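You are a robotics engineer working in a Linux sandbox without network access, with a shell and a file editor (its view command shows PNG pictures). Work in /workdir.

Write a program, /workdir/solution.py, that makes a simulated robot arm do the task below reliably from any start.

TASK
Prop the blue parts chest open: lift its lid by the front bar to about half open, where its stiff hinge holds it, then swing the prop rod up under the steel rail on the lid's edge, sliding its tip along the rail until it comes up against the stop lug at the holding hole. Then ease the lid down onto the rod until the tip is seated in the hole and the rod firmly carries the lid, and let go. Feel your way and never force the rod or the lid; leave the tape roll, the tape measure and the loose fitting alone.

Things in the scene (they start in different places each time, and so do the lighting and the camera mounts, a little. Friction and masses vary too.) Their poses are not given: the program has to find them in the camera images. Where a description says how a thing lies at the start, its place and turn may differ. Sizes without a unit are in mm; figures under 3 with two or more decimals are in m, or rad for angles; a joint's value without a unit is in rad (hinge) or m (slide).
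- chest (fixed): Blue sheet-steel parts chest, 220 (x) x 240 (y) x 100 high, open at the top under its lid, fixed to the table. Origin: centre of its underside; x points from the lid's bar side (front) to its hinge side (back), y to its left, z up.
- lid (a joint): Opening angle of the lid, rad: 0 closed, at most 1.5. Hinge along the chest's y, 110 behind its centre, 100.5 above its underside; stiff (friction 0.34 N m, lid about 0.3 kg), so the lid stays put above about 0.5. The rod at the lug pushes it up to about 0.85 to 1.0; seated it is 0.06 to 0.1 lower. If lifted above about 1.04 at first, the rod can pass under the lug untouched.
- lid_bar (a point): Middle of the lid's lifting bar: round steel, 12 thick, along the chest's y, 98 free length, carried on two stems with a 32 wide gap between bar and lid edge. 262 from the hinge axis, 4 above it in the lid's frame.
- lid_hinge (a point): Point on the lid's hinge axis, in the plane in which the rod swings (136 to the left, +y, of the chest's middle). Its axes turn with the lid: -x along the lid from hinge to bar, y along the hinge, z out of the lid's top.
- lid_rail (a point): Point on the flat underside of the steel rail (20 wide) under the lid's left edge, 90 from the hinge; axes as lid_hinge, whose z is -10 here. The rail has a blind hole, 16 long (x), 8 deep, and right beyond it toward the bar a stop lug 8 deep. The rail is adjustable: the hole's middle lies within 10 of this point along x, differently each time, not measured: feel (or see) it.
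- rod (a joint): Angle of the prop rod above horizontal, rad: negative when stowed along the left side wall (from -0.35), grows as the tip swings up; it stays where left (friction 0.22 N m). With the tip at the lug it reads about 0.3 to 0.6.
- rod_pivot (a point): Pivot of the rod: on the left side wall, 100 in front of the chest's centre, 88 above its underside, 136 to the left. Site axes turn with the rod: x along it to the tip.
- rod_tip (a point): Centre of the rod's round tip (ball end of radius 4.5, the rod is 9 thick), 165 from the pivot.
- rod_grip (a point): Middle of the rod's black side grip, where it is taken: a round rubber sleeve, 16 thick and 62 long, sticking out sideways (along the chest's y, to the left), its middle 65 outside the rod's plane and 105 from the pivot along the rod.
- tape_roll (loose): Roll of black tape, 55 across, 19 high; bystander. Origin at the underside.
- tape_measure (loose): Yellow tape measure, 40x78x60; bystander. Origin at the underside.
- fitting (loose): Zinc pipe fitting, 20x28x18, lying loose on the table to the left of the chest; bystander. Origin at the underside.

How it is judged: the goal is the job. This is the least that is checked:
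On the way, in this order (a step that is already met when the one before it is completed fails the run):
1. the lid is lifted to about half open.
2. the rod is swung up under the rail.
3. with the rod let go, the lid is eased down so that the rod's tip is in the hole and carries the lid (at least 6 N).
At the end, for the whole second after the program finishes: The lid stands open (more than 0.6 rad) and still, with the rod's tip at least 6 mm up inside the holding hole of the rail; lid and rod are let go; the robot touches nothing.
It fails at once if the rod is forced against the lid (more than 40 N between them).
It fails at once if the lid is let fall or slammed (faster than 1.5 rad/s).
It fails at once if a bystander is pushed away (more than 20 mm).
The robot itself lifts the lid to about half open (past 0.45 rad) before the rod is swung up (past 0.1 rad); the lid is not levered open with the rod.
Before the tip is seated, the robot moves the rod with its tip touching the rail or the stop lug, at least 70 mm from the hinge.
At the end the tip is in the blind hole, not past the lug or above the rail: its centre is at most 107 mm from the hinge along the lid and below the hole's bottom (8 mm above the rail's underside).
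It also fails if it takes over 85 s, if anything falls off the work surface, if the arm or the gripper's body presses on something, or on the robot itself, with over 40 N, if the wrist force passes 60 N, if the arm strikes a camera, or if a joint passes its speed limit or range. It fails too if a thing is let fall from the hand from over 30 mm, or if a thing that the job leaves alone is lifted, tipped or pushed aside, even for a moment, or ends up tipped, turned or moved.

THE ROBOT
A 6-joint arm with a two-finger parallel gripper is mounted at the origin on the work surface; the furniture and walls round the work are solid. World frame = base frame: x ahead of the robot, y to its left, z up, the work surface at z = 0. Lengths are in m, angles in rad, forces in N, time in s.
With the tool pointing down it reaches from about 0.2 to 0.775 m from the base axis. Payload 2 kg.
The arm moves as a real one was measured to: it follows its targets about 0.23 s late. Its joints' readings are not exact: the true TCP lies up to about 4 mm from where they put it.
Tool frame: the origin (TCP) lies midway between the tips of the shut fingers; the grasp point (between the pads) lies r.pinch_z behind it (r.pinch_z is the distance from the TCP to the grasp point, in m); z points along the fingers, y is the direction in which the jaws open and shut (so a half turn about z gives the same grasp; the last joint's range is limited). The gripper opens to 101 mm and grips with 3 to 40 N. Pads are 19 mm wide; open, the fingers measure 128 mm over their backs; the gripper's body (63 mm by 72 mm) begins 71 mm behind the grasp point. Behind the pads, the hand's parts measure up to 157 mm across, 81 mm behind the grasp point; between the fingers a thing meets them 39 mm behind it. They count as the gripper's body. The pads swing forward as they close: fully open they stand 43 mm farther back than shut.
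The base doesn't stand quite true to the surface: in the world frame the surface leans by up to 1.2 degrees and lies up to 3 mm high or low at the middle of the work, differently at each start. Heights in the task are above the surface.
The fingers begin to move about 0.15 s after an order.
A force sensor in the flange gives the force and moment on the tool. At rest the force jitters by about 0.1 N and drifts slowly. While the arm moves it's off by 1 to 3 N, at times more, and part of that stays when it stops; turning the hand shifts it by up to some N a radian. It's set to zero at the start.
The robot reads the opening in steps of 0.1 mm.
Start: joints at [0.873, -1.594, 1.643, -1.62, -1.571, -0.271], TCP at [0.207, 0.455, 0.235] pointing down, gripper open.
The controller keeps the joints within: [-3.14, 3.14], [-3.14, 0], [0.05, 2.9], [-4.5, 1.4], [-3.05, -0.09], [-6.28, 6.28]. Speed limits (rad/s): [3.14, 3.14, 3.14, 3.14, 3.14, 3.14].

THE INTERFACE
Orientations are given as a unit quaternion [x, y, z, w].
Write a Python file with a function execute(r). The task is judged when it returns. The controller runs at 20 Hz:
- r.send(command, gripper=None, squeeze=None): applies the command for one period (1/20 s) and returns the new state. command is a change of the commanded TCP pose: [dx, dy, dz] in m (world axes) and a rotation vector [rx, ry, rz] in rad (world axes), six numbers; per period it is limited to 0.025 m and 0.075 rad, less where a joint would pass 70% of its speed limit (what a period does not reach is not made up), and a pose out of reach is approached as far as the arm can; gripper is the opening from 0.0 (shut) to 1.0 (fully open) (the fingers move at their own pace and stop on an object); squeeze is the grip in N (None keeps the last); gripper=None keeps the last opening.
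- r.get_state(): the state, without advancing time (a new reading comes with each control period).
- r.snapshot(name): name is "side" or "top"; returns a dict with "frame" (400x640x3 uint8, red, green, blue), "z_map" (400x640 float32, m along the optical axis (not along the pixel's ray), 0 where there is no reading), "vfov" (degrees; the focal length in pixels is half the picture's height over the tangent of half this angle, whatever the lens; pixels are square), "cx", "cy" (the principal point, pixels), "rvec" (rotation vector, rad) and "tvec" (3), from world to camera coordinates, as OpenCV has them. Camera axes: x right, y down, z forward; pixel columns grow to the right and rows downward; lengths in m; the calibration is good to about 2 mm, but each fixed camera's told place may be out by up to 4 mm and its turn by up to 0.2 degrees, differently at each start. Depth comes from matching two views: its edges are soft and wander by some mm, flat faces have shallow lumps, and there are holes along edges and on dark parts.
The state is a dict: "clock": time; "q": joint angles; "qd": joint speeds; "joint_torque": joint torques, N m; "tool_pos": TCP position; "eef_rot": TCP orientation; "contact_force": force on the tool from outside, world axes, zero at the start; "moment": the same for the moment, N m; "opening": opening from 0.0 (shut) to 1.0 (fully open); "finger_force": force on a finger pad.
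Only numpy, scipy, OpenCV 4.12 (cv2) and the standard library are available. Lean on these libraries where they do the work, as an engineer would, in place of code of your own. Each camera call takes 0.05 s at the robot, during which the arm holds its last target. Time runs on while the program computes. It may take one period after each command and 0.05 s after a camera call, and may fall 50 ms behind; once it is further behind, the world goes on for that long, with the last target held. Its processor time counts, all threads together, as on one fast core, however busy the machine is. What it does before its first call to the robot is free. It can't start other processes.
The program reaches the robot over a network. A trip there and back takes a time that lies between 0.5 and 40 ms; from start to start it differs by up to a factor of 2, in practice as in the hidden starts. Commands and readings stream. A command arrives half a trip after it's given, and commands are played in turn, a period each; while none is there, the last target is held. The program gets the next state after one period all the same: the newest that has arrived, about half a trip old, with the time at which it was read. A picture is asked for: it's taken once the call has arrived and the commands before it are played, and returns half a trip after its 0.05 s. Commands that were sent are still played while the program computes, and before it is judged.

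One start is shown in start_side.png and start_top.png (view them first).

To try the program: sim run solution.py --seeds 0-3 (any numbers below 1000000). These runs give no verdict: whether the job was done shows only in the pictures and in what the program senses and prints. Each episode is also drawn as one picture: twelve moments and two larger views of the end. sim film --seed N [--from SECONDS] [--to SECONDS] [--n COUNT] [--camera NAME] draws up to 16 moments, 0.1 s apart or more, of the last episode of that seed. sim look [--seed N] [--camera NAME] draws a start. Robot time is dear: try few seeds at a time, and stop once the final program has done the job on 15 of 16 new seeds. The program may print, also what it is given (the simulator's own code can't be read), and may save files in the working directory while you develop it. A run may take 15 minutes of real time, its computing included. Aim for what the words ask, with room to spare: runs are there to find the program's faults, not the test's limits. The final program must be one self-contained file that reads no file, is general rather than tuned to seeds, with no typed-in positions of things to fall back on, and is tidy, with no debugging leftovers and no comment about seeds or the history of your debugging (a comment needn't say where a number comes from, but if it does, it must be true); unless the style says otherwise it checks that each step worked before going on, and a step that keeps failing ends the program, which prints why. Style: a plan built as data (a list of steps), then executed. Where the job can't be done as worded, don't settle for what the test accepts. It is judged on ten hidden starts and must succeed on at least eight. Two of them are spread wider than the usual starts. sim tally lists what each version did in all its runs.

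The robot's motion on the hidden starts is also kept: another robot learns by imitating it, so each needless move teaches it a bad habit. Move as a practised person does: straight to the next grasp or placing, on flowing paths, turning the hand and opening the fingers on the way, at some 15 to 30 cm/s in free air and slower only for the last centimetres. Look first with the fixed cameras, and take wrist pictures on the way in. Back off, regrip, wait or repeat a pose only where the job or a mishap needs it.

View /workdir/start_side.png

View /workdir/start_top.png

```bash
cd /workdir; ls -la; sim --help; sim run --help; sim film --help; sim look --help; nproc; python3 -c "import numpy, scipy, cv2; print(numpy.__version__, scipy.__version__, cv2.__version__)"; pip list 2>/dev/null
```

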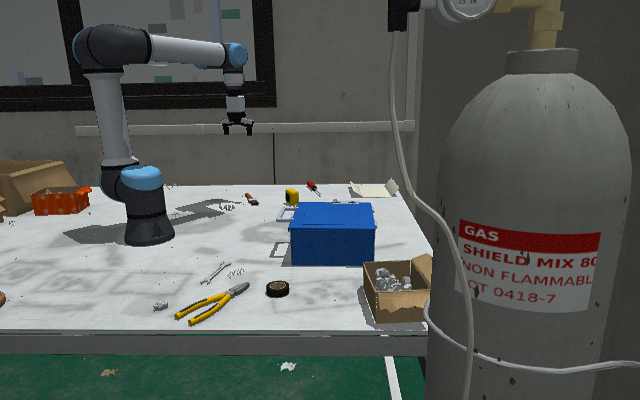

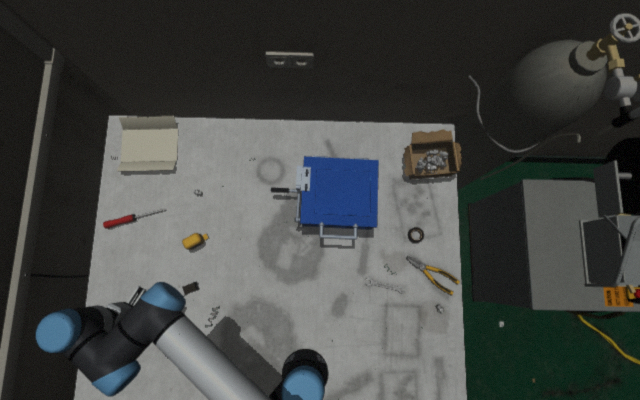

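```text
total 804
drwxr-xr-x  3 agent agent   4096 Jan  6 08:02 .
drwxr-xr-x 23 root  root    4096 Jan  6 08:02 ..
drwxr-xr-x  2 agent agent   4096 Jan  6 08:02 pics
-rw-r--r--  1 agent agent 411109 Jan  1  1970 start_side.png
-rw-r--r--  1 agent agent 396565 Jan  1  1970 start_top.png
usage: sim [-h] {run,look,film,tally} ...

positional arguments:
  {run,look,film,tally}

options:
  -h, --help            show this help message and exit
usage: sim run [-h] [--seeds SEEDS] [--film] program

positional arguments:
  program

options:
  -h, --help     show this help message and exit
  --seeds SEEDS
  --film
usage: sim film [-h] [--seed SEED] [--from START] [--to STOP] [--n N]
                [--camera CAMERA]

options:
  -h, --help       show this help message and exit
  --seed SEED
  --from START
  --to STOP
  --n N
  --camera CAMERA
usage: sim look [-h] [--seed SEED] [--camera CAMERA]

options:
  -h, --help       show this help message and exit
  --seed SEED
  --camera CAMERA
4
2.3.5 1.16.1 4.12.0
```

```bash
cd /workdir; mkdir -p data; cat > probe.py <<'E'
import numpy as np, pickle, time, os
def execute(r):
    s=r.get_state(); print(s, r.pinch_z, [a for a in dir(r) if not a.startswith('__')])
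    d={'state':s}
    for n in ('top','side'):
        d[n]=[r.snapshot(n) for _ in range(3)]
        print({k:v for k,v in d[n][0].items() if k not in('frame','z_map')})
    k=len(os.listdir('data'))
    pickle.dump(d,open('data/p%d_%d.pkl'%(k,int(abs(d['top'][0]['tvec'][0])*1e5)),'wb'))
E
time sim run probe.py --seeds 0-3; ls -la data pics; sim tally
```

```text
seed 0: ran (1.66 s)
  peaks (forces smoothed over 0.04 s; joint_speed as a share of its limit): {'wrist_N': 0.02, 'joint_speed': 0.0}
  printed:
    {'clock': 0.0, 'q': array([ 0.8727  , -1.5939  ,  1.6434  , -1.6203  , -1.5708  , -0.271308]), 'qd': array([ 0.00090136, -0.00048285, -0.00200386, -0.00115776, -0.00163452,
           -0.00021918]), 'joint_torque': array([ 3.53636438e-03, -2.14673138e+01, -2.24733685e+01, -2.42931353e+00,
           -2.24823758e-02,  1.90386087e-02]), 'tool_pos': array([0.20696753, 0.45514589, 0.23499387]), 'eef_rot': array([8.40817863e-01, 5.41318134e-01, 2.29816947e-06, 1.21022104e-06]), 'contact_force': array([0., 0., 0.]), 'moment': array([-5.97932999e-05, -8.41310832e-04,  5.08917672e-04]), 'finger_force': 0.0, 'opening': 1.0003174603174603} 0.015 ['Unreachable', 'get_state', 'pinch_z', 'send', 'snapshot']
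    {'vfov': 53.31054517981415, 'cx': 318.34782632252933, 'cy': 201.22701383504486, 'rvec': array([ 2.13026925, -2.12331682,  0.17510392]), 'tvec': array([-4.87373772e-04,  5.61790079e-01,  1.31124864e+00])}
    {'vfov': 49.844119157077174, 'cx': 318.47893046832564, 'cy': 208.38021565836215, 'rvec': array([ 1.83566207,  0.02331276, -0.04781642]), 'tvec': array([-0.53313726,  0.09324129,  1.38040454])}
seed 1: ran (1.66 s)
  peaks (forces smoothed over 0.04 s; joint_speed as a share of its limit): {'wrist_N': 0.03, 'joint_speed': 0.0}
  printed:
    {'clock': 0.0, 'q': array([ 0.8727  , -1.5939  ,  1.6434  , -1.6203  , -1.5708  , -0.271296]), 'qd': array([-0.0004284 ,  0.00022314, -0.00171208, -0.00020462,  0.00246532,
            0.00166454]), 'joint_torque': array([-4.01634060e-01, -2.06995968e+01, -2.25026751e+01, -2.45621524e+00,
            2.22832958e-02,  4.43950727e-02]), 'tool_pos': array([0.20696753, 0.45514589, 0.23499387]), 'eef_rot': array([8.40821111e-01, 5.41313089e-01, 2.29817673e-06, 1.21020725e-06]), 'contact_force': array([0., 0., 0.]), 'moment': array([0.00975127, 0.00650047, 0.00367439]), 'finger_force': 0.0, 'opening': 1.0003174603174603} 0.015 ['Unreachable', 'get_state', 'pinch_z', 'send', 'snapshot']
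    {'vfov': 53.31054517981415, 'cx': 318.34782632252933, 'cy': 201.22701383504486, 'rvec': array([ 2.13638838, -2.17660067,  0.15140582]), 'tvec': array([-0.0081107 ,  0.53200277,  1.32723616])}
    {'vfov': 49.844119157077174, 'cx': 318.47893046832564, 'cy': 208.38021565836215, 'rvec': array([ 1.87959576,  0.03570236, -0.06524463]), 'tvec': array([-0.53316822,  0.06887649,  1.39438   ])}
seed 2: ran (1.67 s)
  peaks (forces smoothed over 0.04 s; joint_speed as a share of its limit): {'wrist_N': 0.02, 'joint_speed': 0.0}
  printed:
    {'clock': 0.0, 'q': array([ 0.8727  , -1.5939  ,  1.6434  , -1.6203  , -1.5708  , -0.271296]), 'qd': array([-0.00090394, -0.00078873,  0.00136656,  0.00073063,  0.00107273,
           -0.00165214]), 'joint_torque': array([ 1.02924047e-01, -2.17629006e+01, -2.24621709e+01, -2.42224606e+00,
           -1.62396306e-02, -3.43643729e-02]), 'tool_pos': array([0.20696753, 0.45514589, 0.23499387]), 'eef_rot': array([8.40821111e-01, 5.41313089e-01, 2.29817673e-06, 1.21020725e-06]), 'contact_force': array([0., 0., 0.]), 'moment': array([-0.00014969,  0.00141665,  0.00106828]), 'finger_force': 0.0, 'opening': 1.0003174603174603} 0.015 ['Unreachable', 'get_state', 'pinch_z', 'send', 'snapshot']
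    {'vfov': 53.31054517981415, 'cx': 318.34782632252933, 'cy': 201.22701383504486, 'rvec': array([ 2.09075366, -2.15557855,  0.16255287]), 'tvec': array([0.00532606, 0.54469748, 1.33469141])}
    {'vfov': 49.844119157077174, 'cx': 318.47893046832564, 'cy': 208.38021565836215, 'rvec': array([ 1.83344774,  0.03409783, -0.0449634 ]), 'tvec': array([-0.54879948,  0.10132673,  1.38850361])}
seed 3: ran (1.67 s)
  peaks (forces smoothed over 0.04 s; joint_speed as a share of its limit): {'wrist_N': 0.01, 'joint_speed': 0.0}
  printed:
    {'clock': 0.0, 'q': array([ 0.8727  , -1.5939  ,  1.6434  , -1.6203  , -1.5708  , -0.271296]), 'qd': array([-0.00074237,  0.001268  ,  0.00022827,  0.00086946, -0.00028873,
           -0.00093968]), 'joint_torque': array([ 5.10188184e-01, -2.20114994e+01, -2.24580313e+01, -2.36105119e+00,
            3.67121403e-02, -6.79898833e-03]), 'tool_pos': array([0.20696753, 0.45514589, 0.23499387]), 'eef_rot': array([8.40821111e-01, 5.41313089e-01, 2.29817673e-06, 1.21020725e-06]), 'contact_force': array([0., 0., 0.]), 'moment': array([-0.00767663,  0.00120237,  0.00585209]), 'finger_force': 0.0, 'opening': 1.0003174603174603} 0.015 ['Unreachable', 'get_state', 'pinch_z', 'send', 'snapshot']
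    {'vfov': 53.31054517981415, 'cx': 318.34782632252933, 'cy': 201.22701383504486, 'rvec': array([ 2.11040484, -2.13867513,  0.17598951]), 'tvec': array([-0.00222034,  0.54145105,  1.32349198])}
    {'vfov': 49.844119157077174, 'cx': 318.47893046832564, 'cy': 208.38021565836215, 'rvec': array([1.85921987, 0.0721161 , 0.01332514]), 'tvec': array([-0.55081961,  0.03890153,  1.37933774])}
4 run
data:
total 42024
drwxr-xr-x 2 agent agent     4096 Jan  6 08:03 .
drwxr-xr-x 4 agent agent     4096 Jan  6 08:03 ..
-rw-r--r-- 1 agent agent 10754328 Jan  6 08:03 p0_48.pkl
-rw-r--r-- 1 agent agent 10754328 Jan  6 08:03 p1_811.pkl
-rw-r--r-- 1 agent agent 10754328 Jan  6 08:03 p2_222.pkl
-rw-r--r-- 1 agent agent 10754328 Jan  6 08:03 p3_532.pkl

pics:
total 8
drwxr-xr-x 2 agent agent 4096 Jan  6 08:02 .
drwxr-xr-x 4 agent agent 4096 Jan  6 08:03 ..
version 1, probe.py: 4 runs, on seeds 0-3; peak wrist force 0 N, highest fall 0 mm, largest shift of a thing to be left alone 0 mm
The program as it stands hasn't run.

real	0m15.177s
user	0m0.032s
sys	0m0.018s
```

```bash
cd /workdir; cat > v.py <<'E'
import numpy as np, pickle, glob, cv2
fs=sorted(glob.glob('data/p*.pkl'))
rows=[]
for f in fs[:4]:
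    d=pickle.load(open(f,'rb'))
    t=d['top'][0]; s=d['side'][0]
    def crop(a,x0,y0): return cv2.resize(a[y0:y0+130,x0:x0+160],None,fx=3,fy=3,interpolation=cv2.INTER_CUBIC)
    def dep(t):
        z=t['z_map'];f=200/np.tan(np.radians(t['vfov']/2));v,u=np.mgrid[:400,:640]
        P=np.dstack([(u-t['cx'])*z/f,(v-t['cy'])*z/f,z]);R=cv2.Rodrigues(t['rvec'])[0]
        W=(P-t['tvec'])@R
        im=cv2.applyColorMap(np.clip(W[...,2]/0.13*255,0,255).astype('u1'),cv2.COLORMAP_JET);im[z==0]=0
        print(-R.T@t['tvec'])
        return im
    rows.append(np.hstack([crop(t['frame'][...,::-1],245,135),crop(dep(t),245,135),crop(s['frame'][...,::-1],245,165),crop(dep(s),245,165)]))
cv2.imwrite('pics/a.png',np.vstack(rows))
E
python3 v.py; sim look --seed 0 --camera wrist; sim look --seed 0
```

View /workdir/pics/a.png

```text
[ 0.32740195 -0.01117241  1.38840357]
[ 0.59568957 -1.28445777  0.44019103]
[ 0.35209549 -0.00564728  1.38587353]
[ 0.6209324  -1.27375805  0.47464861]
[ 0.30135304 -0.02235037  1.39767378]
[ 0.58605385 -1.28656528  0.45692322]
[ 0.30873266 -0.03327665  1.40772926]
[ 0.61597021 -1.28694909  0.45136791]
picture: /workdir/pics/look_2.png
refused: cameras: side, top
```

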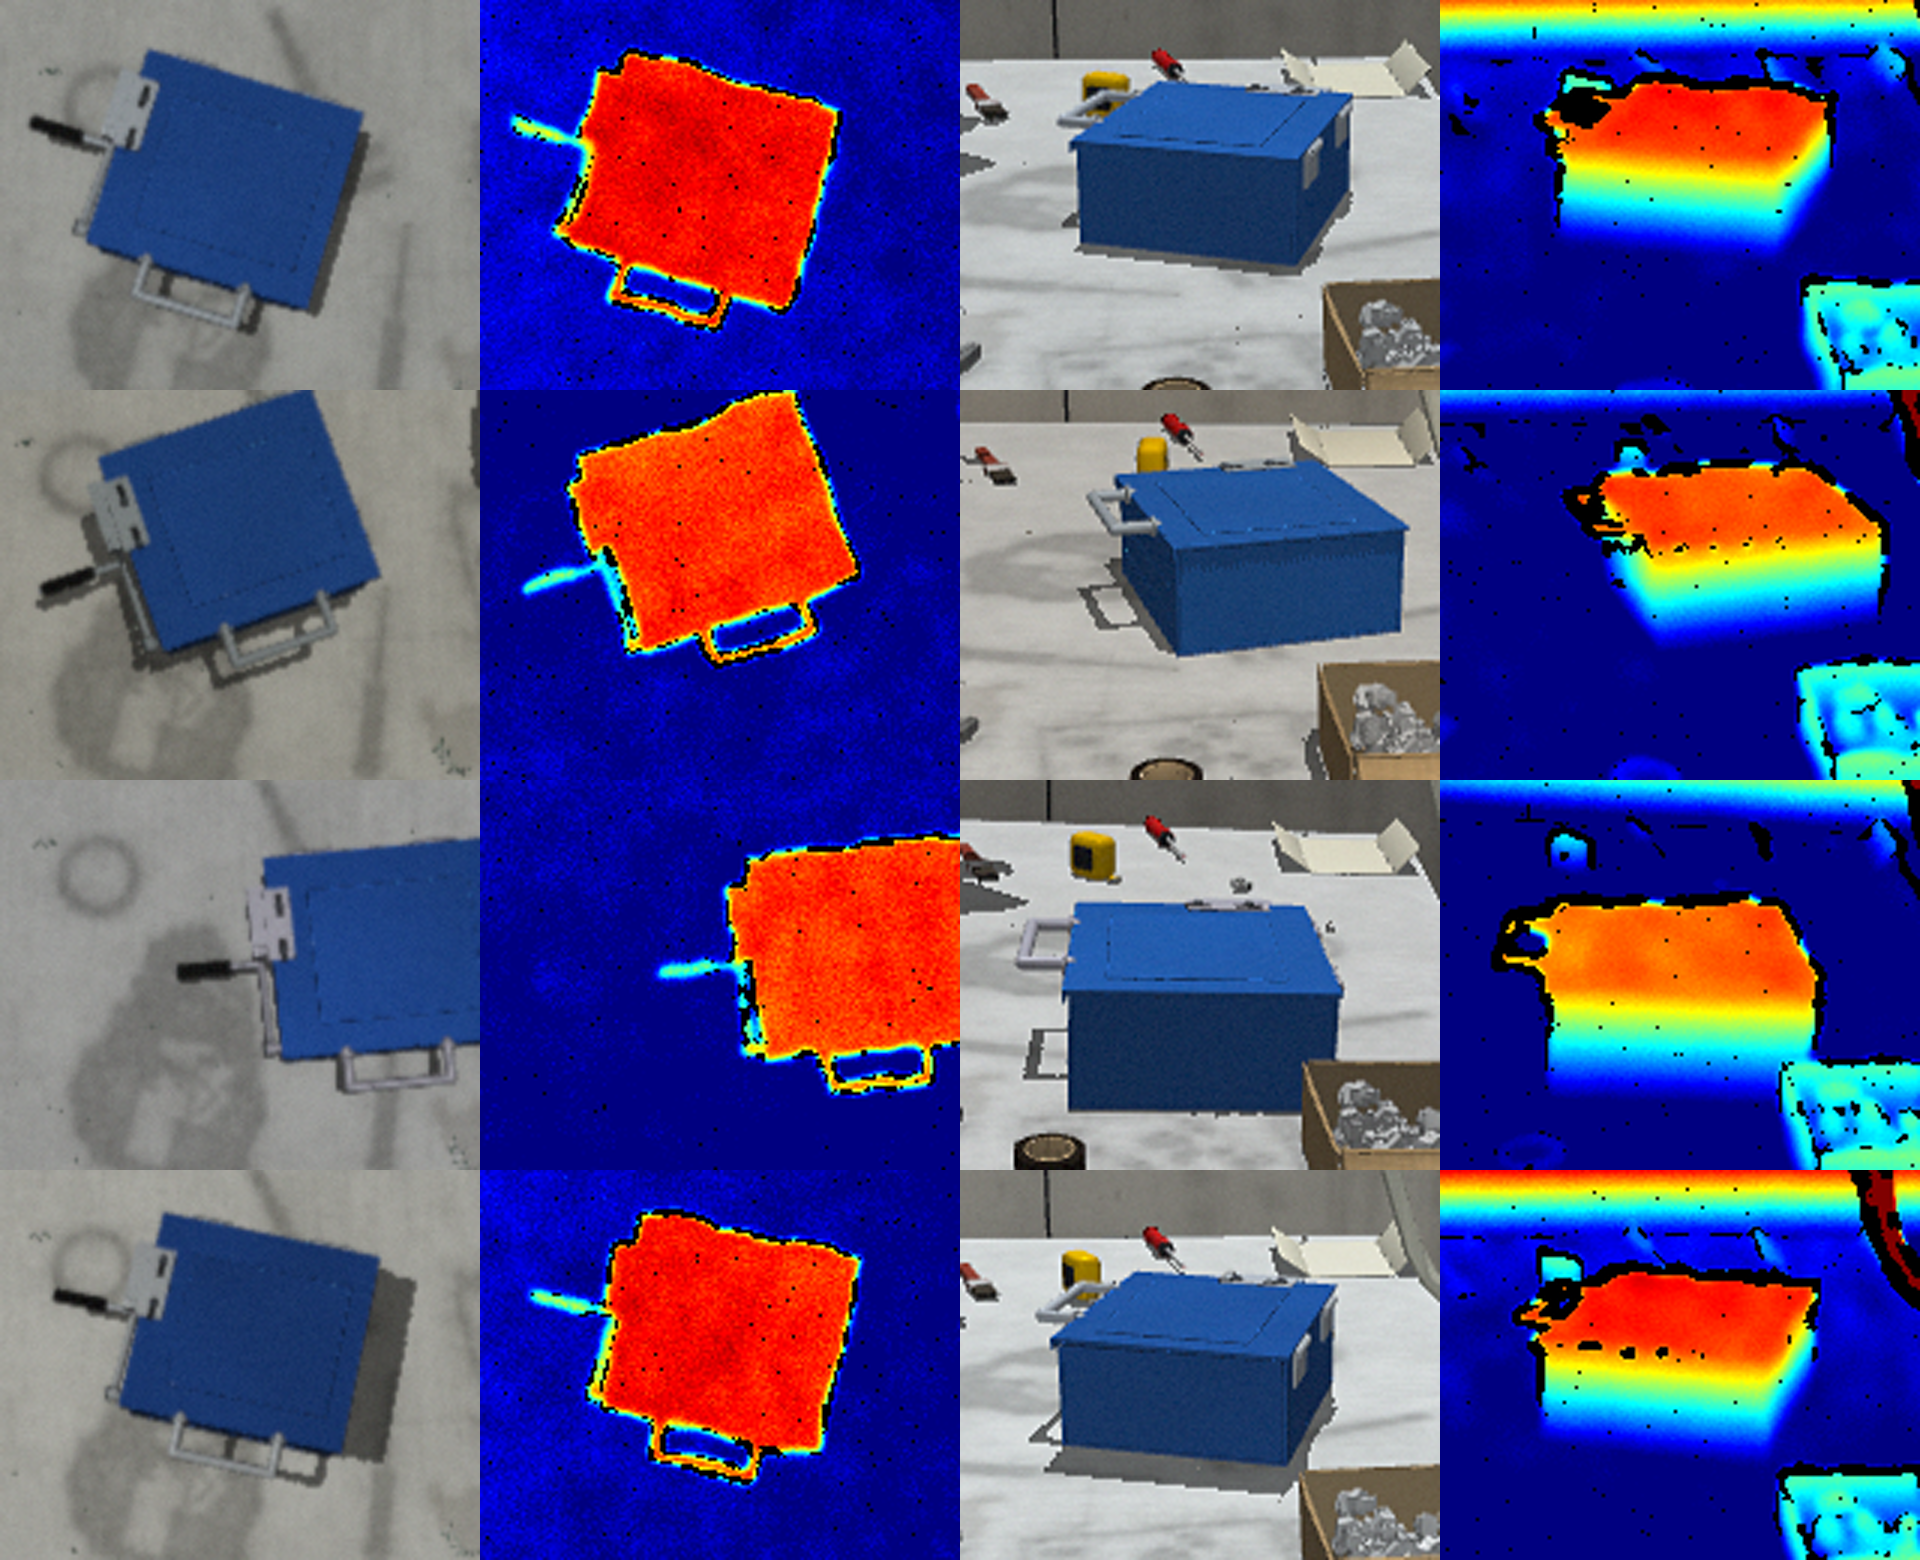

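```bash
cd /workdir; cat > v2.py <<'E'
import numpy as np, pickle, glob, cv2
fs=sorted(glob.glob('data/p*.pkl'))
rows=[];r2=[]
for f in fs[:4]:
    d=pickle.load(open(f,'rb'))
    row=[]
    for n in('top','side'):
        a=d[n][0]['frame'].astype('f4')
        b=(a[...,2]-a[...,0])/(a[...,2]+a[...,0]+10)
        row.append(np.clip(b*300,0,255).astype('u1'))
    rows.append(np.hstack(row))
    a=d['top'][0]['frame']; print(a[190,350] , a[300,400], np.std(d['top'][0]['z_map'][180:200,340:360]-d['top'][1]['z_map'][180:200,340:360]), np.std(d['top'][0]['z_map'][180:200,340:360]))
cv2.imwrite('pics/a.png',np.vstack(rows))
d=pickle.load(open(fs[1],'rb'));e=pickle.load(open(fs[0],'rb'))
av=lambda l:np.mean([s['frame'][...,::-1] for s in l],0).astype('u1')
z=lambda a:cv2.resize(a,None,fx=7,fy=7,interpolation=cv2.INTER_CUBIC)
cv2.imwrite('pics/b.png',np.vstack([np.hstack([z(av(d['top'])[125:235,250:380]),z(av(d['side'])[170:280,270:400])]),np.hstack([z(av(e['top'])[140:250,245:375]),z(av(e['side'])[170:280,265:395])])]))
E
python3 v2.py
```

View /workdir/pics/a.png

View /workdir/pics/b.png

```text
[ 27  61 123] [131 131 127] 0.18637009 0.12969656
[ 29  62 120] [141 141 132] 0.0040141167 0.004082239
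[ 30  68 138] [143 143 142] 0.065916404 0.06590192
[ 28  57 107] [151 150 144] 0.132053 0.1139498
```

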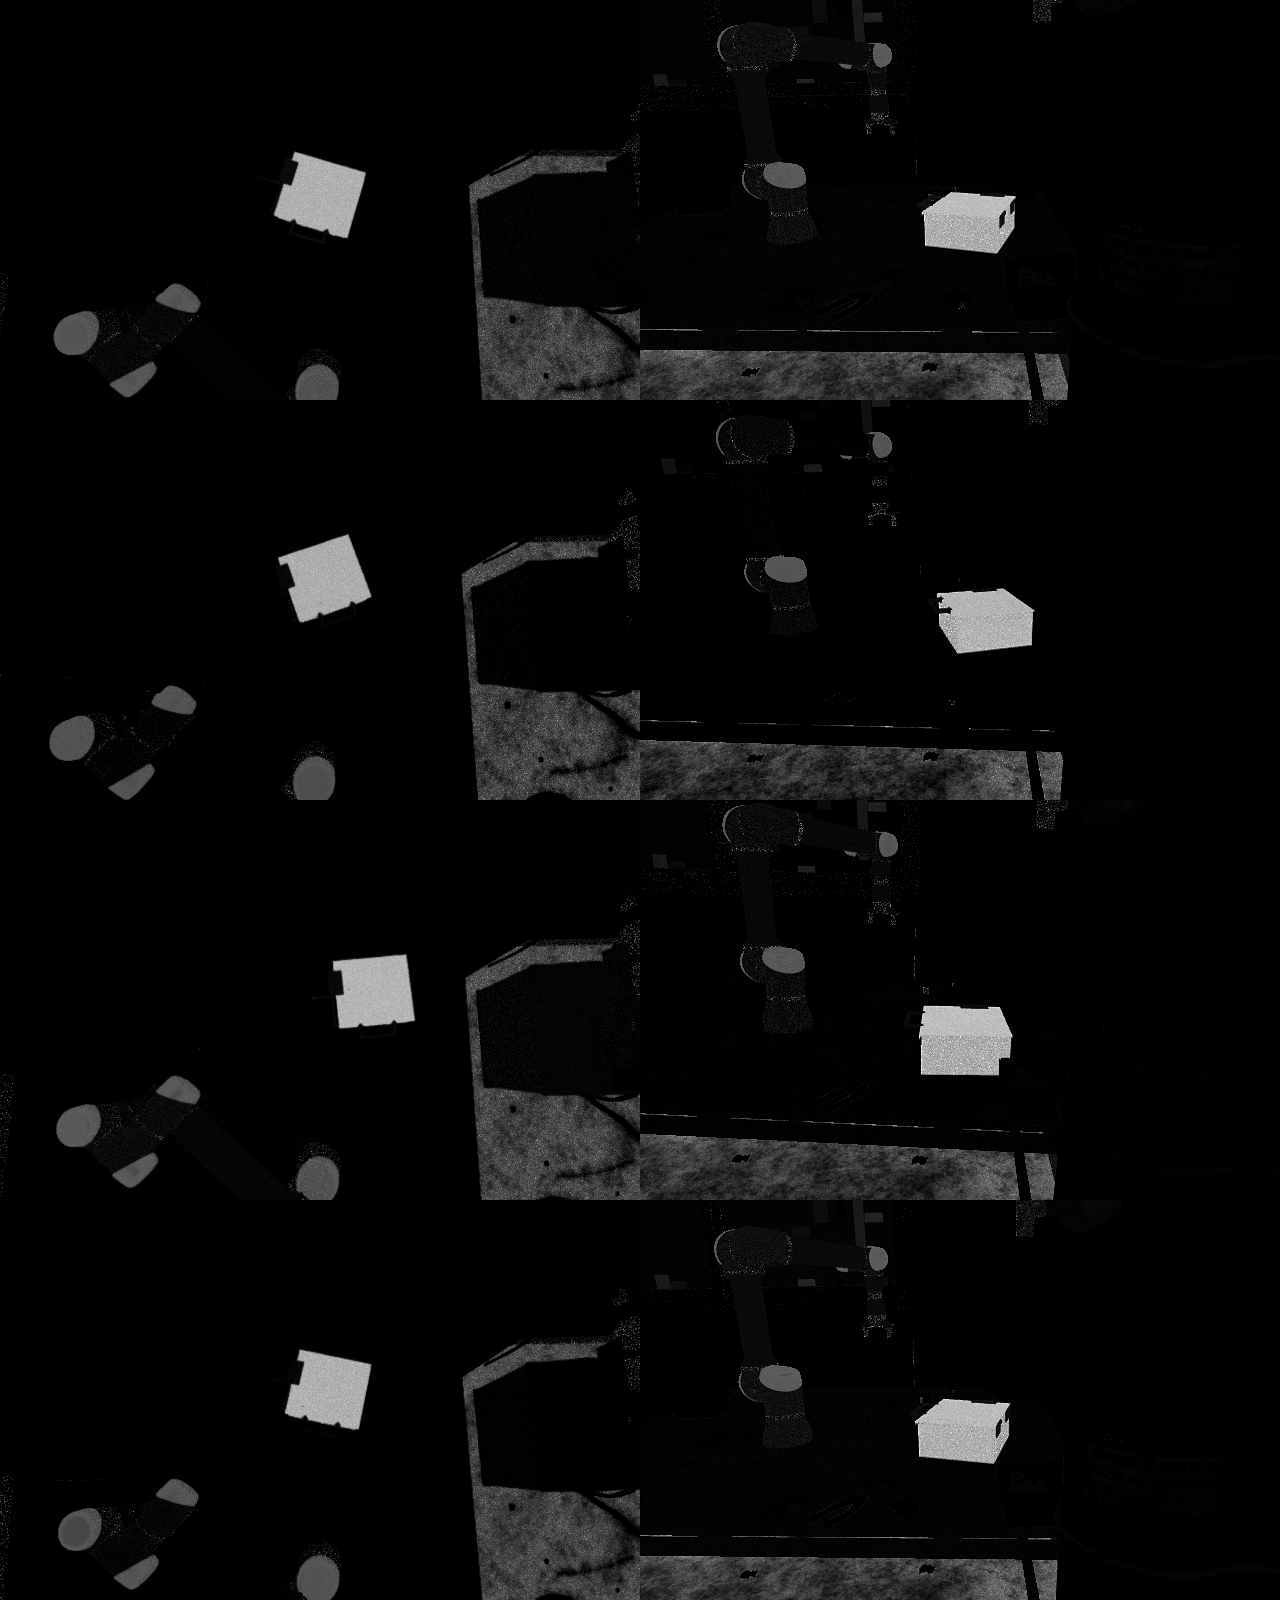

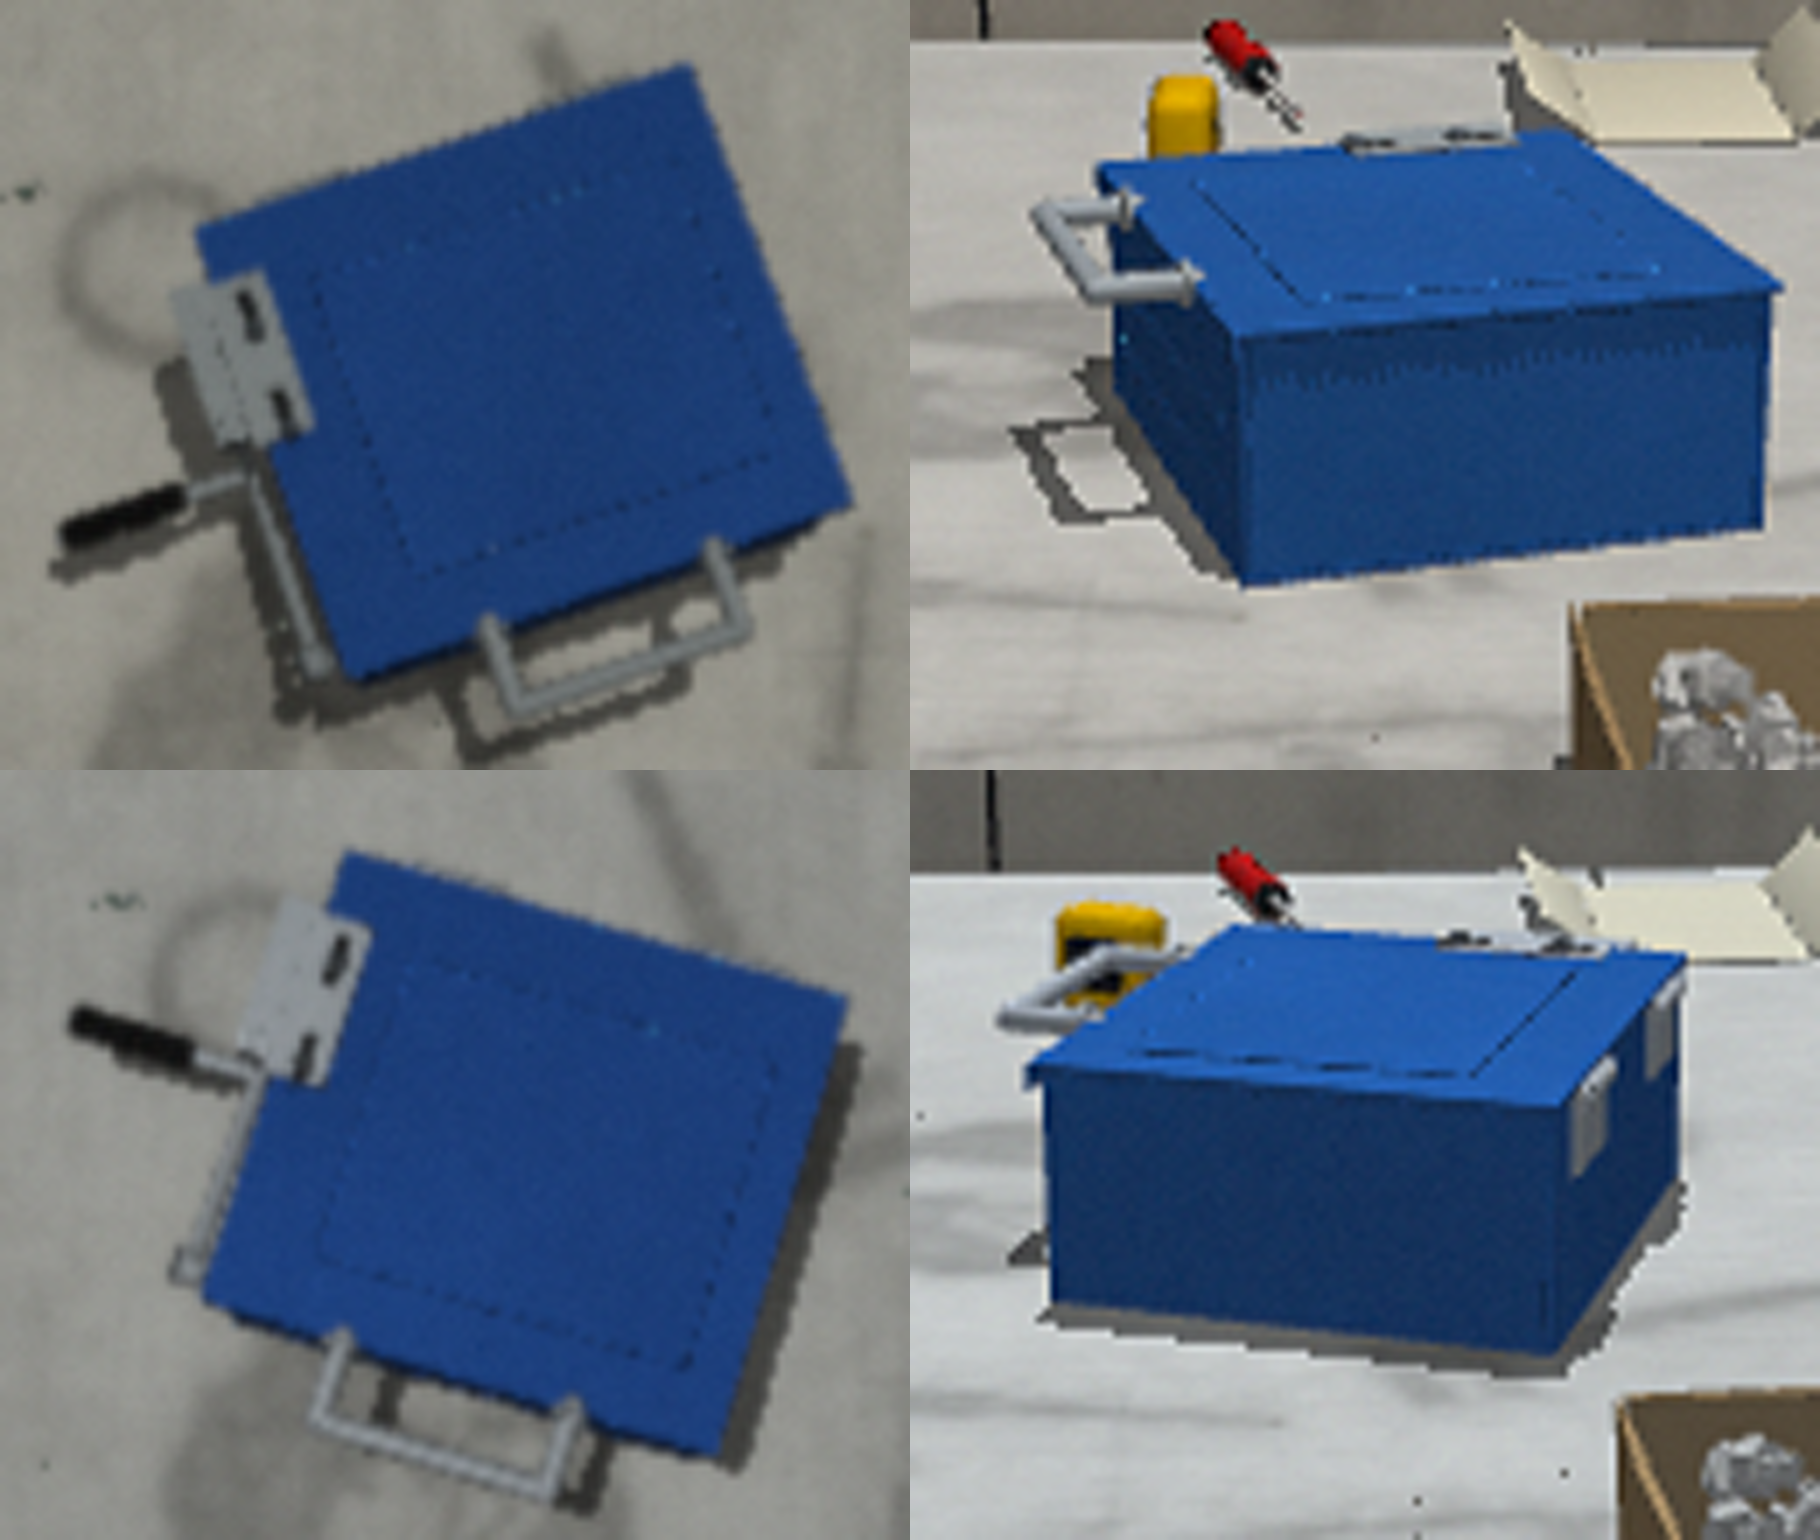

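```bash
cd /workdir; cat > perc.py <<'E'
import itertools
import cv2
import numpy as np
from scipy.optimize import least_squares
from scipy.spatial.transform import Rotation

BODY = ((-0.110, 0.110), (-0.120, 0.120), (0.0, 0.100))
LID = ((-0.114, 0.112), (-0.124, 0.124), (0.100, 0.103))

class View:
    def __init__(self, shot):
        self.rgb = shot["frame"].astype(np.float32)
        self.depth = shot["z_map"]
        self.focal = 0.5 * self.depth.shape[0] / np.tan(np.radians(shot["vfov"]) / 2)
        self.centre = np.array([shot["cx"], shot["cy"]])
        self.rot = cv2.Rodrigues(np.asarray(shot["rvec"], float))[0]
        self.shift = np.asarray(shot["tvec"], float)
        red, green, blue = cv2.split(self.rgb)
        self.blue = (blue - red > 0.47 * (blue + red + 10)) & (blue > 1.45 * green)

    def project(self, points):
        cam = points @ self.rot.T + self.shift
        return self.focal * cam[:, :2] / cam[:, 2:] + self.centre

    def points(self, mask):
        v, u = np.nonzero(mask & (self.depth > 0))
        rays = np.c_[(np.c_[u, v] - self.centre) / self.focal, np.ones(len(u))]
        return (rays * self.depth[v, u, None] - self.shift) @ self.rot

    def chest_mask(self):
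        _, labels, stats, _ = cv2.connectedComponentsWithStats(cv2.morphologyEx(self.blue.astype(np.uint8), cv2.MORPH_OPEN, np.ones((3,3),np.uint8)))
        return labels == 1 + np.argmax(stats[1:, cv2.CC_STAT_AREA])

    def outline(self, mask, zoom=4):
        x, y, w, h = cv2.boundingRect(cv2.dilate(mask.astype(np.uint8), np.ones((9, 9), np.uint8)))
        crop = self.rgb[y:y+h, x:x+w]
        tint = crop[..., 2] - crop[..., 0]
        half = 0.5 * cv2.dilate(cv2.blur(tint,(2,2),), np.ones((5, 5), np.uint8))
        near = cv2.dilate(mask[y:y+h, x:x+w].astype(np.uint8), np.ones((3, 3), np.uint8))
        excess = np.where(near, tint - half, -half)
        fine = cv2.resize(excess, None, fx=zoom, fy=zoom, interpolation=cv2.INTER_LINEAR) > 0
        contours, _ = cv2.findContours(fine.astype(np.uint8), cv2.RETR_EXTERNAL, cv2.CHAIN_APPROX_NONE)
        return (max(contours, key=len)[::zoom, 0] + 0.5) / zoom - 0.5 + (x, y)

def outside(pixels, corners):
    hull = corners[cv2.convexHull(corners.astype(np.float32), returnPoints=False)[:, 0]]
    edge = np.roll(hull, -1, axis=0) - hull
    normal = np.c_[edge[:, 1], -edge[:, 0]] / np.linalg.norm(edge, axis=1)[:, None]
    return (pixels @ normal.T - np.sum(hull * normal, axis=1)).max(axis=1)

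def plane(points):
    A=np.c_[points[:,:2],np.ones(len(points))]
    return least_squares(lambda c:A@c-points[:,2],np.zeros(3),jac=lambda c:A,loss='cauchy',f_scale=0.004).x
E
cat > t1.py <<'E'
from perc import *
import pickle,glob,time
np.set_printoptions(precision=2,suppress=True,linewidth=170)
for f in sorted(glob.glob('data/p*.pkl')):
  d=pickle.load(open(f,'rb'))
  for k in range(2):
    V=[View(d[n][k]) for n in('top','side')]
    M=[v.chest_mask() for v in V];O=[v.outline(m) for v,m in zip(V,M)]
    P=V[0].points(M[0]);c=np.median(P,0)
    g=np.zeros((400,640),bool);g[::3,::3]=1
    pl=[]
    for v in V:
        Q=v.points(g);Q=Q[(abs(Q[:,2])<0.025)&(np.linalg.norm(Q[:,:2]-[0.4,0],axis=1)<0.45)]
        p=plane(Q);pl.append(p)
        print(' plane',np.degrees(p[:2]),1000*(p@[c[0],c[1],1]),len(Q),end='')
    print(' lid',c*1000)
    p=pl[0]
    (_,_),(w,h),a=cv2.minAreaRect(P[:,:2].astype('f4'));yaw=np.radians((a+45)%90-45)
    tilt=Rotation.from_rotvec([p[1],-p[0],0])
    def res(x,which,lid=LID):
        R=(tilt*Rotation.from_rotvec([0,0,x[3]])).as_matrix()
        return np.concatenate([np.min([outside(O[i],V[i].project(np.array(list(itertools.product(*b)))@R.T+x[:3])) for b in(BODY,lid)],0) for i in which])
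    z0=p@[c[0],c[1],1]
    s=least_squares(res,[c[0],c[1],z0,yaw],args=([0,1],),loss='cauchy',f_scale=.4,x_scale=[1,1,1,8]);print('   both',s.x[:3]*1000,np.degrees(s.x[3]),np.median(abs(s.fun)))
    for w in([0],[1]):
        t=least_squares(res,s.x,args=(w,),loss='cauchy',f_scale=.4);print('   ',w,t.x[:3]*1000,np.degrees(t.x[3]),np.median(abs(t.fun)))
    def r2(x):
        lid=((-.114,x[7]),(-x[8],x[8]),(.1,x[9]))
        return np.r_[res(x[:4],[0],lid),res(x[:4]+[x[4],x[5],x[6],0],[1],lid),(x[2]-z0)*3e3,x[5]*3e3]
    t=least_squares(r2,np.r_[s.x,0,0,0,.112,.124,.103],loss='cauchy',f_scale=.4);print('    free',t.x*1000,np.median(abs(t.fun)))
    R=(tilt*Rotation.from_rotvec([0,0,s.x[3]])).as_matrix()
    L=(V[0].points(np.ones((400,640),bool))-s.x[:3])@R*1000
    G=L[(abs(L[:,0])<25)&(abs(L[:,1]-201)<25)&(L[:,2]>20)]
    B=L[(abs(L[:,0]+152)<15)&(abs(L[:,1])<40)&(L[:,2]>60)]
    D=(V[0].points(V[0].rgb.max(2)<45)-s.x[:3])@R*1000;D=D[(abs(D[:,0])<25)&(abs(D[:,1]-201)<45)]
    print('    grip',len(G),np.median(G,0),np.percentile(G[:,2],[75,90]),'dark',len(D),np.median(D,0),'bar',len(B),np.median(B,0))
E
python3 t1.py
```

```text
 plane [-0.04  0.63] 6.925011138279619 4998 plane [-0.1   0.67] 1.6264365842590929 2199 lid [567.98  -8.   114.4 ]
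   both [577.53  -3.38   4.47] -16.78413142907691 0.46053237988719786
    [0] [585.06  -6.33 -22.72] -16.6838563451469 0.1748111273923172
    [1] [575.95  -6.2    4.95] -15.73963158390211 0.44902273834243545
    free [ 584.57   -4.18   -9.   -288.92   -8.51    0.06   12.74  107.09  125.46  104.9 ] 0.1995938386489584
    grip 80 [  1.39 202.21  54.65] [64.3  68.47] dark 66 [  2.13 201.61  58.1 ] bar 79 [-150.7    -1.76   89.62]
 plane [-0.07  0.67] 6.848755990820292 4977 plane [-0.13  0.7 ] 1.6938459213354995 2185 lid [567.97  -7.96 114.49]
   both [577.49  -3.35   4.26] -16.75631326133682 0.45437696788357584
    [0] [585.17  -6.36 -23.48] -16.663325950004726 0.1665821983843614
    [1] [575.86  -5.47   4.64] -15.836867308453943 0.43754413373039824
    free [ 584.75   -4.08   -9.91 -288.27   -8.76    0.06   13.63  107.81  125.59  104.74] 0.19369027745092637
    grip 74 [  3.32 202.95  54.75] [64.06 66.82] dark 60 [  2.75 204.78  58.14] bar 72 [-151.92    4.6    90.19]
 plane [-1.05  0.05] -1.3388203371212695 5030 plane [-1.   -0.17] -4.697404298895929 2215 lid [597.79 -41.93 107.89]
   both [608.62 -35.28  -3.96] 17.940167748523027 0.3302708019742795
    [0] [613.09 -39.77 -36.5 ] 18.12173661513817 0.16356809423666618
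    [1] [608.72 -44.19  -0.09] 17.30176796143602 0.3209129390134535
    free [607.19 -35.48  -6.69 312.82   1.72   0.04   2.44 108.11 123.92 106.64] 0.2684784336006487
    grip 86 [ -5.86 199.39  51.02] [59.82 64.59] dark 69 [ -6.95 202.06  55.39] bar 52 [-158.    -14.37   94.13]
 plane [-1.02  0.05] -1.147764728662213 5028 plane [-0.93 -0.22] -4.1367117608043955 2209 lid [597.65 -41.34 107.46]
   both [608.66 -35.34  -3.96] 17.906820153752076 0.3583647950795239
    [0] [613.29 -39.92 -37.13] 18.08133176035566 0.1712116099391494
    [1] [608.75 -44.69   0.08] 17.25188080413803 0.3300193287627451
    free [607.34 -35.65  -7.11 312.22   1.58   0.     3.1  108.3  124.14 105.95] 0.27695538071753845
    grip 88 [ -7.08 200.72  48.7 ] [59.6  64.17] dark 67 [ -7.2  201.46  56.38] bar 64 [-158.82    4.32   94.98]
 plane [1.09 0.17] -0.6843372151757245 4840 plane [1.23 0.25] -7.570430733964254 2038 lid [ 559.03 -194.45  107.75]
   both [ 571.57 -191.31   -3.32] 4.706083392130769 0.47737516364195187
    [0] [ 576.08 -195.4   -23.16] 4.480917683265746 0.208963421351001
    [1] [ 571.75 -186.66   -5.38] 4.512125776741964 0.3603097899625709
    free [ 573.56 -191.7    -4.6    79.9    -0.97   -0.      1.47  108.71  123.26  104.95] 0.18648879971118504
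    grip 91 [ -2.39 201.81  49.93] [59.91 64.32] dark 83 [ -2.72 204.83  52.84] bar 74 [-153.52    1.21   92.76]
 plane [1.05 0.16] -0.9079340669621155 4817 plane [1.26 0.18] -7.356977882108836 2020 lid [ 558.95 -194.45  107.28]
   both [ 571.56 -191.29   -3.32] 4.702847792906861 0.4950786111324561
    [0] [ 575.96 -195.27  -22.96] 4.444233240336783 0.22568889879207177
    [1] [ 571.69 -187.06   -5.19] 4.528750986270871 0.4101447369337734
    free [ 573.92 -191.88   -6.5    78.24   -1.27    0.      3.44  108.73  123.5   104.84] 0.17666035161941807
    grip 99 [ -1.17 200.39  52.87] [59.99 64.87] dark 75 [ -2.84 204.37  57.39] bar 65 [-154.23    5.19   90.97]
 plane [0.23 0.93] 3.5810146937857272 4819 plane [0.45 0.91] 1.5763277418883066 2177 lid [568.6  -49.83 112.7 ]
   both [577.92 -44.59   1.82] -14.028298941709862 0.49669418652736397
    [0] [581.66 -45.41  -8.31] -13.886491748180456 0.3600869361613519
    [1] [573.49 -36.74  -1.19] -12.187897831761301 0.5000110209265927
    free [ 588.55  -45.88  -23.2  -239.15  -12.57    0.04   25.41  105.96  126.07  106.81] 0.21377889288380203
    grip 72 [ -0.46 200.58  52.32] [60.02 62.88] dark 60 [  1.96 199.4   57.53] bar 75 [-150.53   -1.31   90.24]
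 plane [0.26 0.88] 3.5220239130779545 4811 plane [0.42 0.9 ] 1.489995152353423 2176 lid [568.35 -49.66 112.57]
   both [577.79 -44.71   1.75] -13.958661134325373 0.6800139318319793
    [0] [589.16 -49.28 -37.42] -13.791636511514357 0.1964920325614372
    [1] [573.9  -36.62  -1.4 ] -12.517102008996728 0.5947304209907998
    free [ 588.49  -45.91  -22.92 -238.52  -13.58    0.05   25.07  106.36  126.14  106.72] 0.21609191259287286
    grip 78 [ -1.32 201.17  50.1 ] [62.17 66.6 ] dark 53 [  2.38 203.79  55.53] bar 84 [-149.9     0.79   87.55]
```

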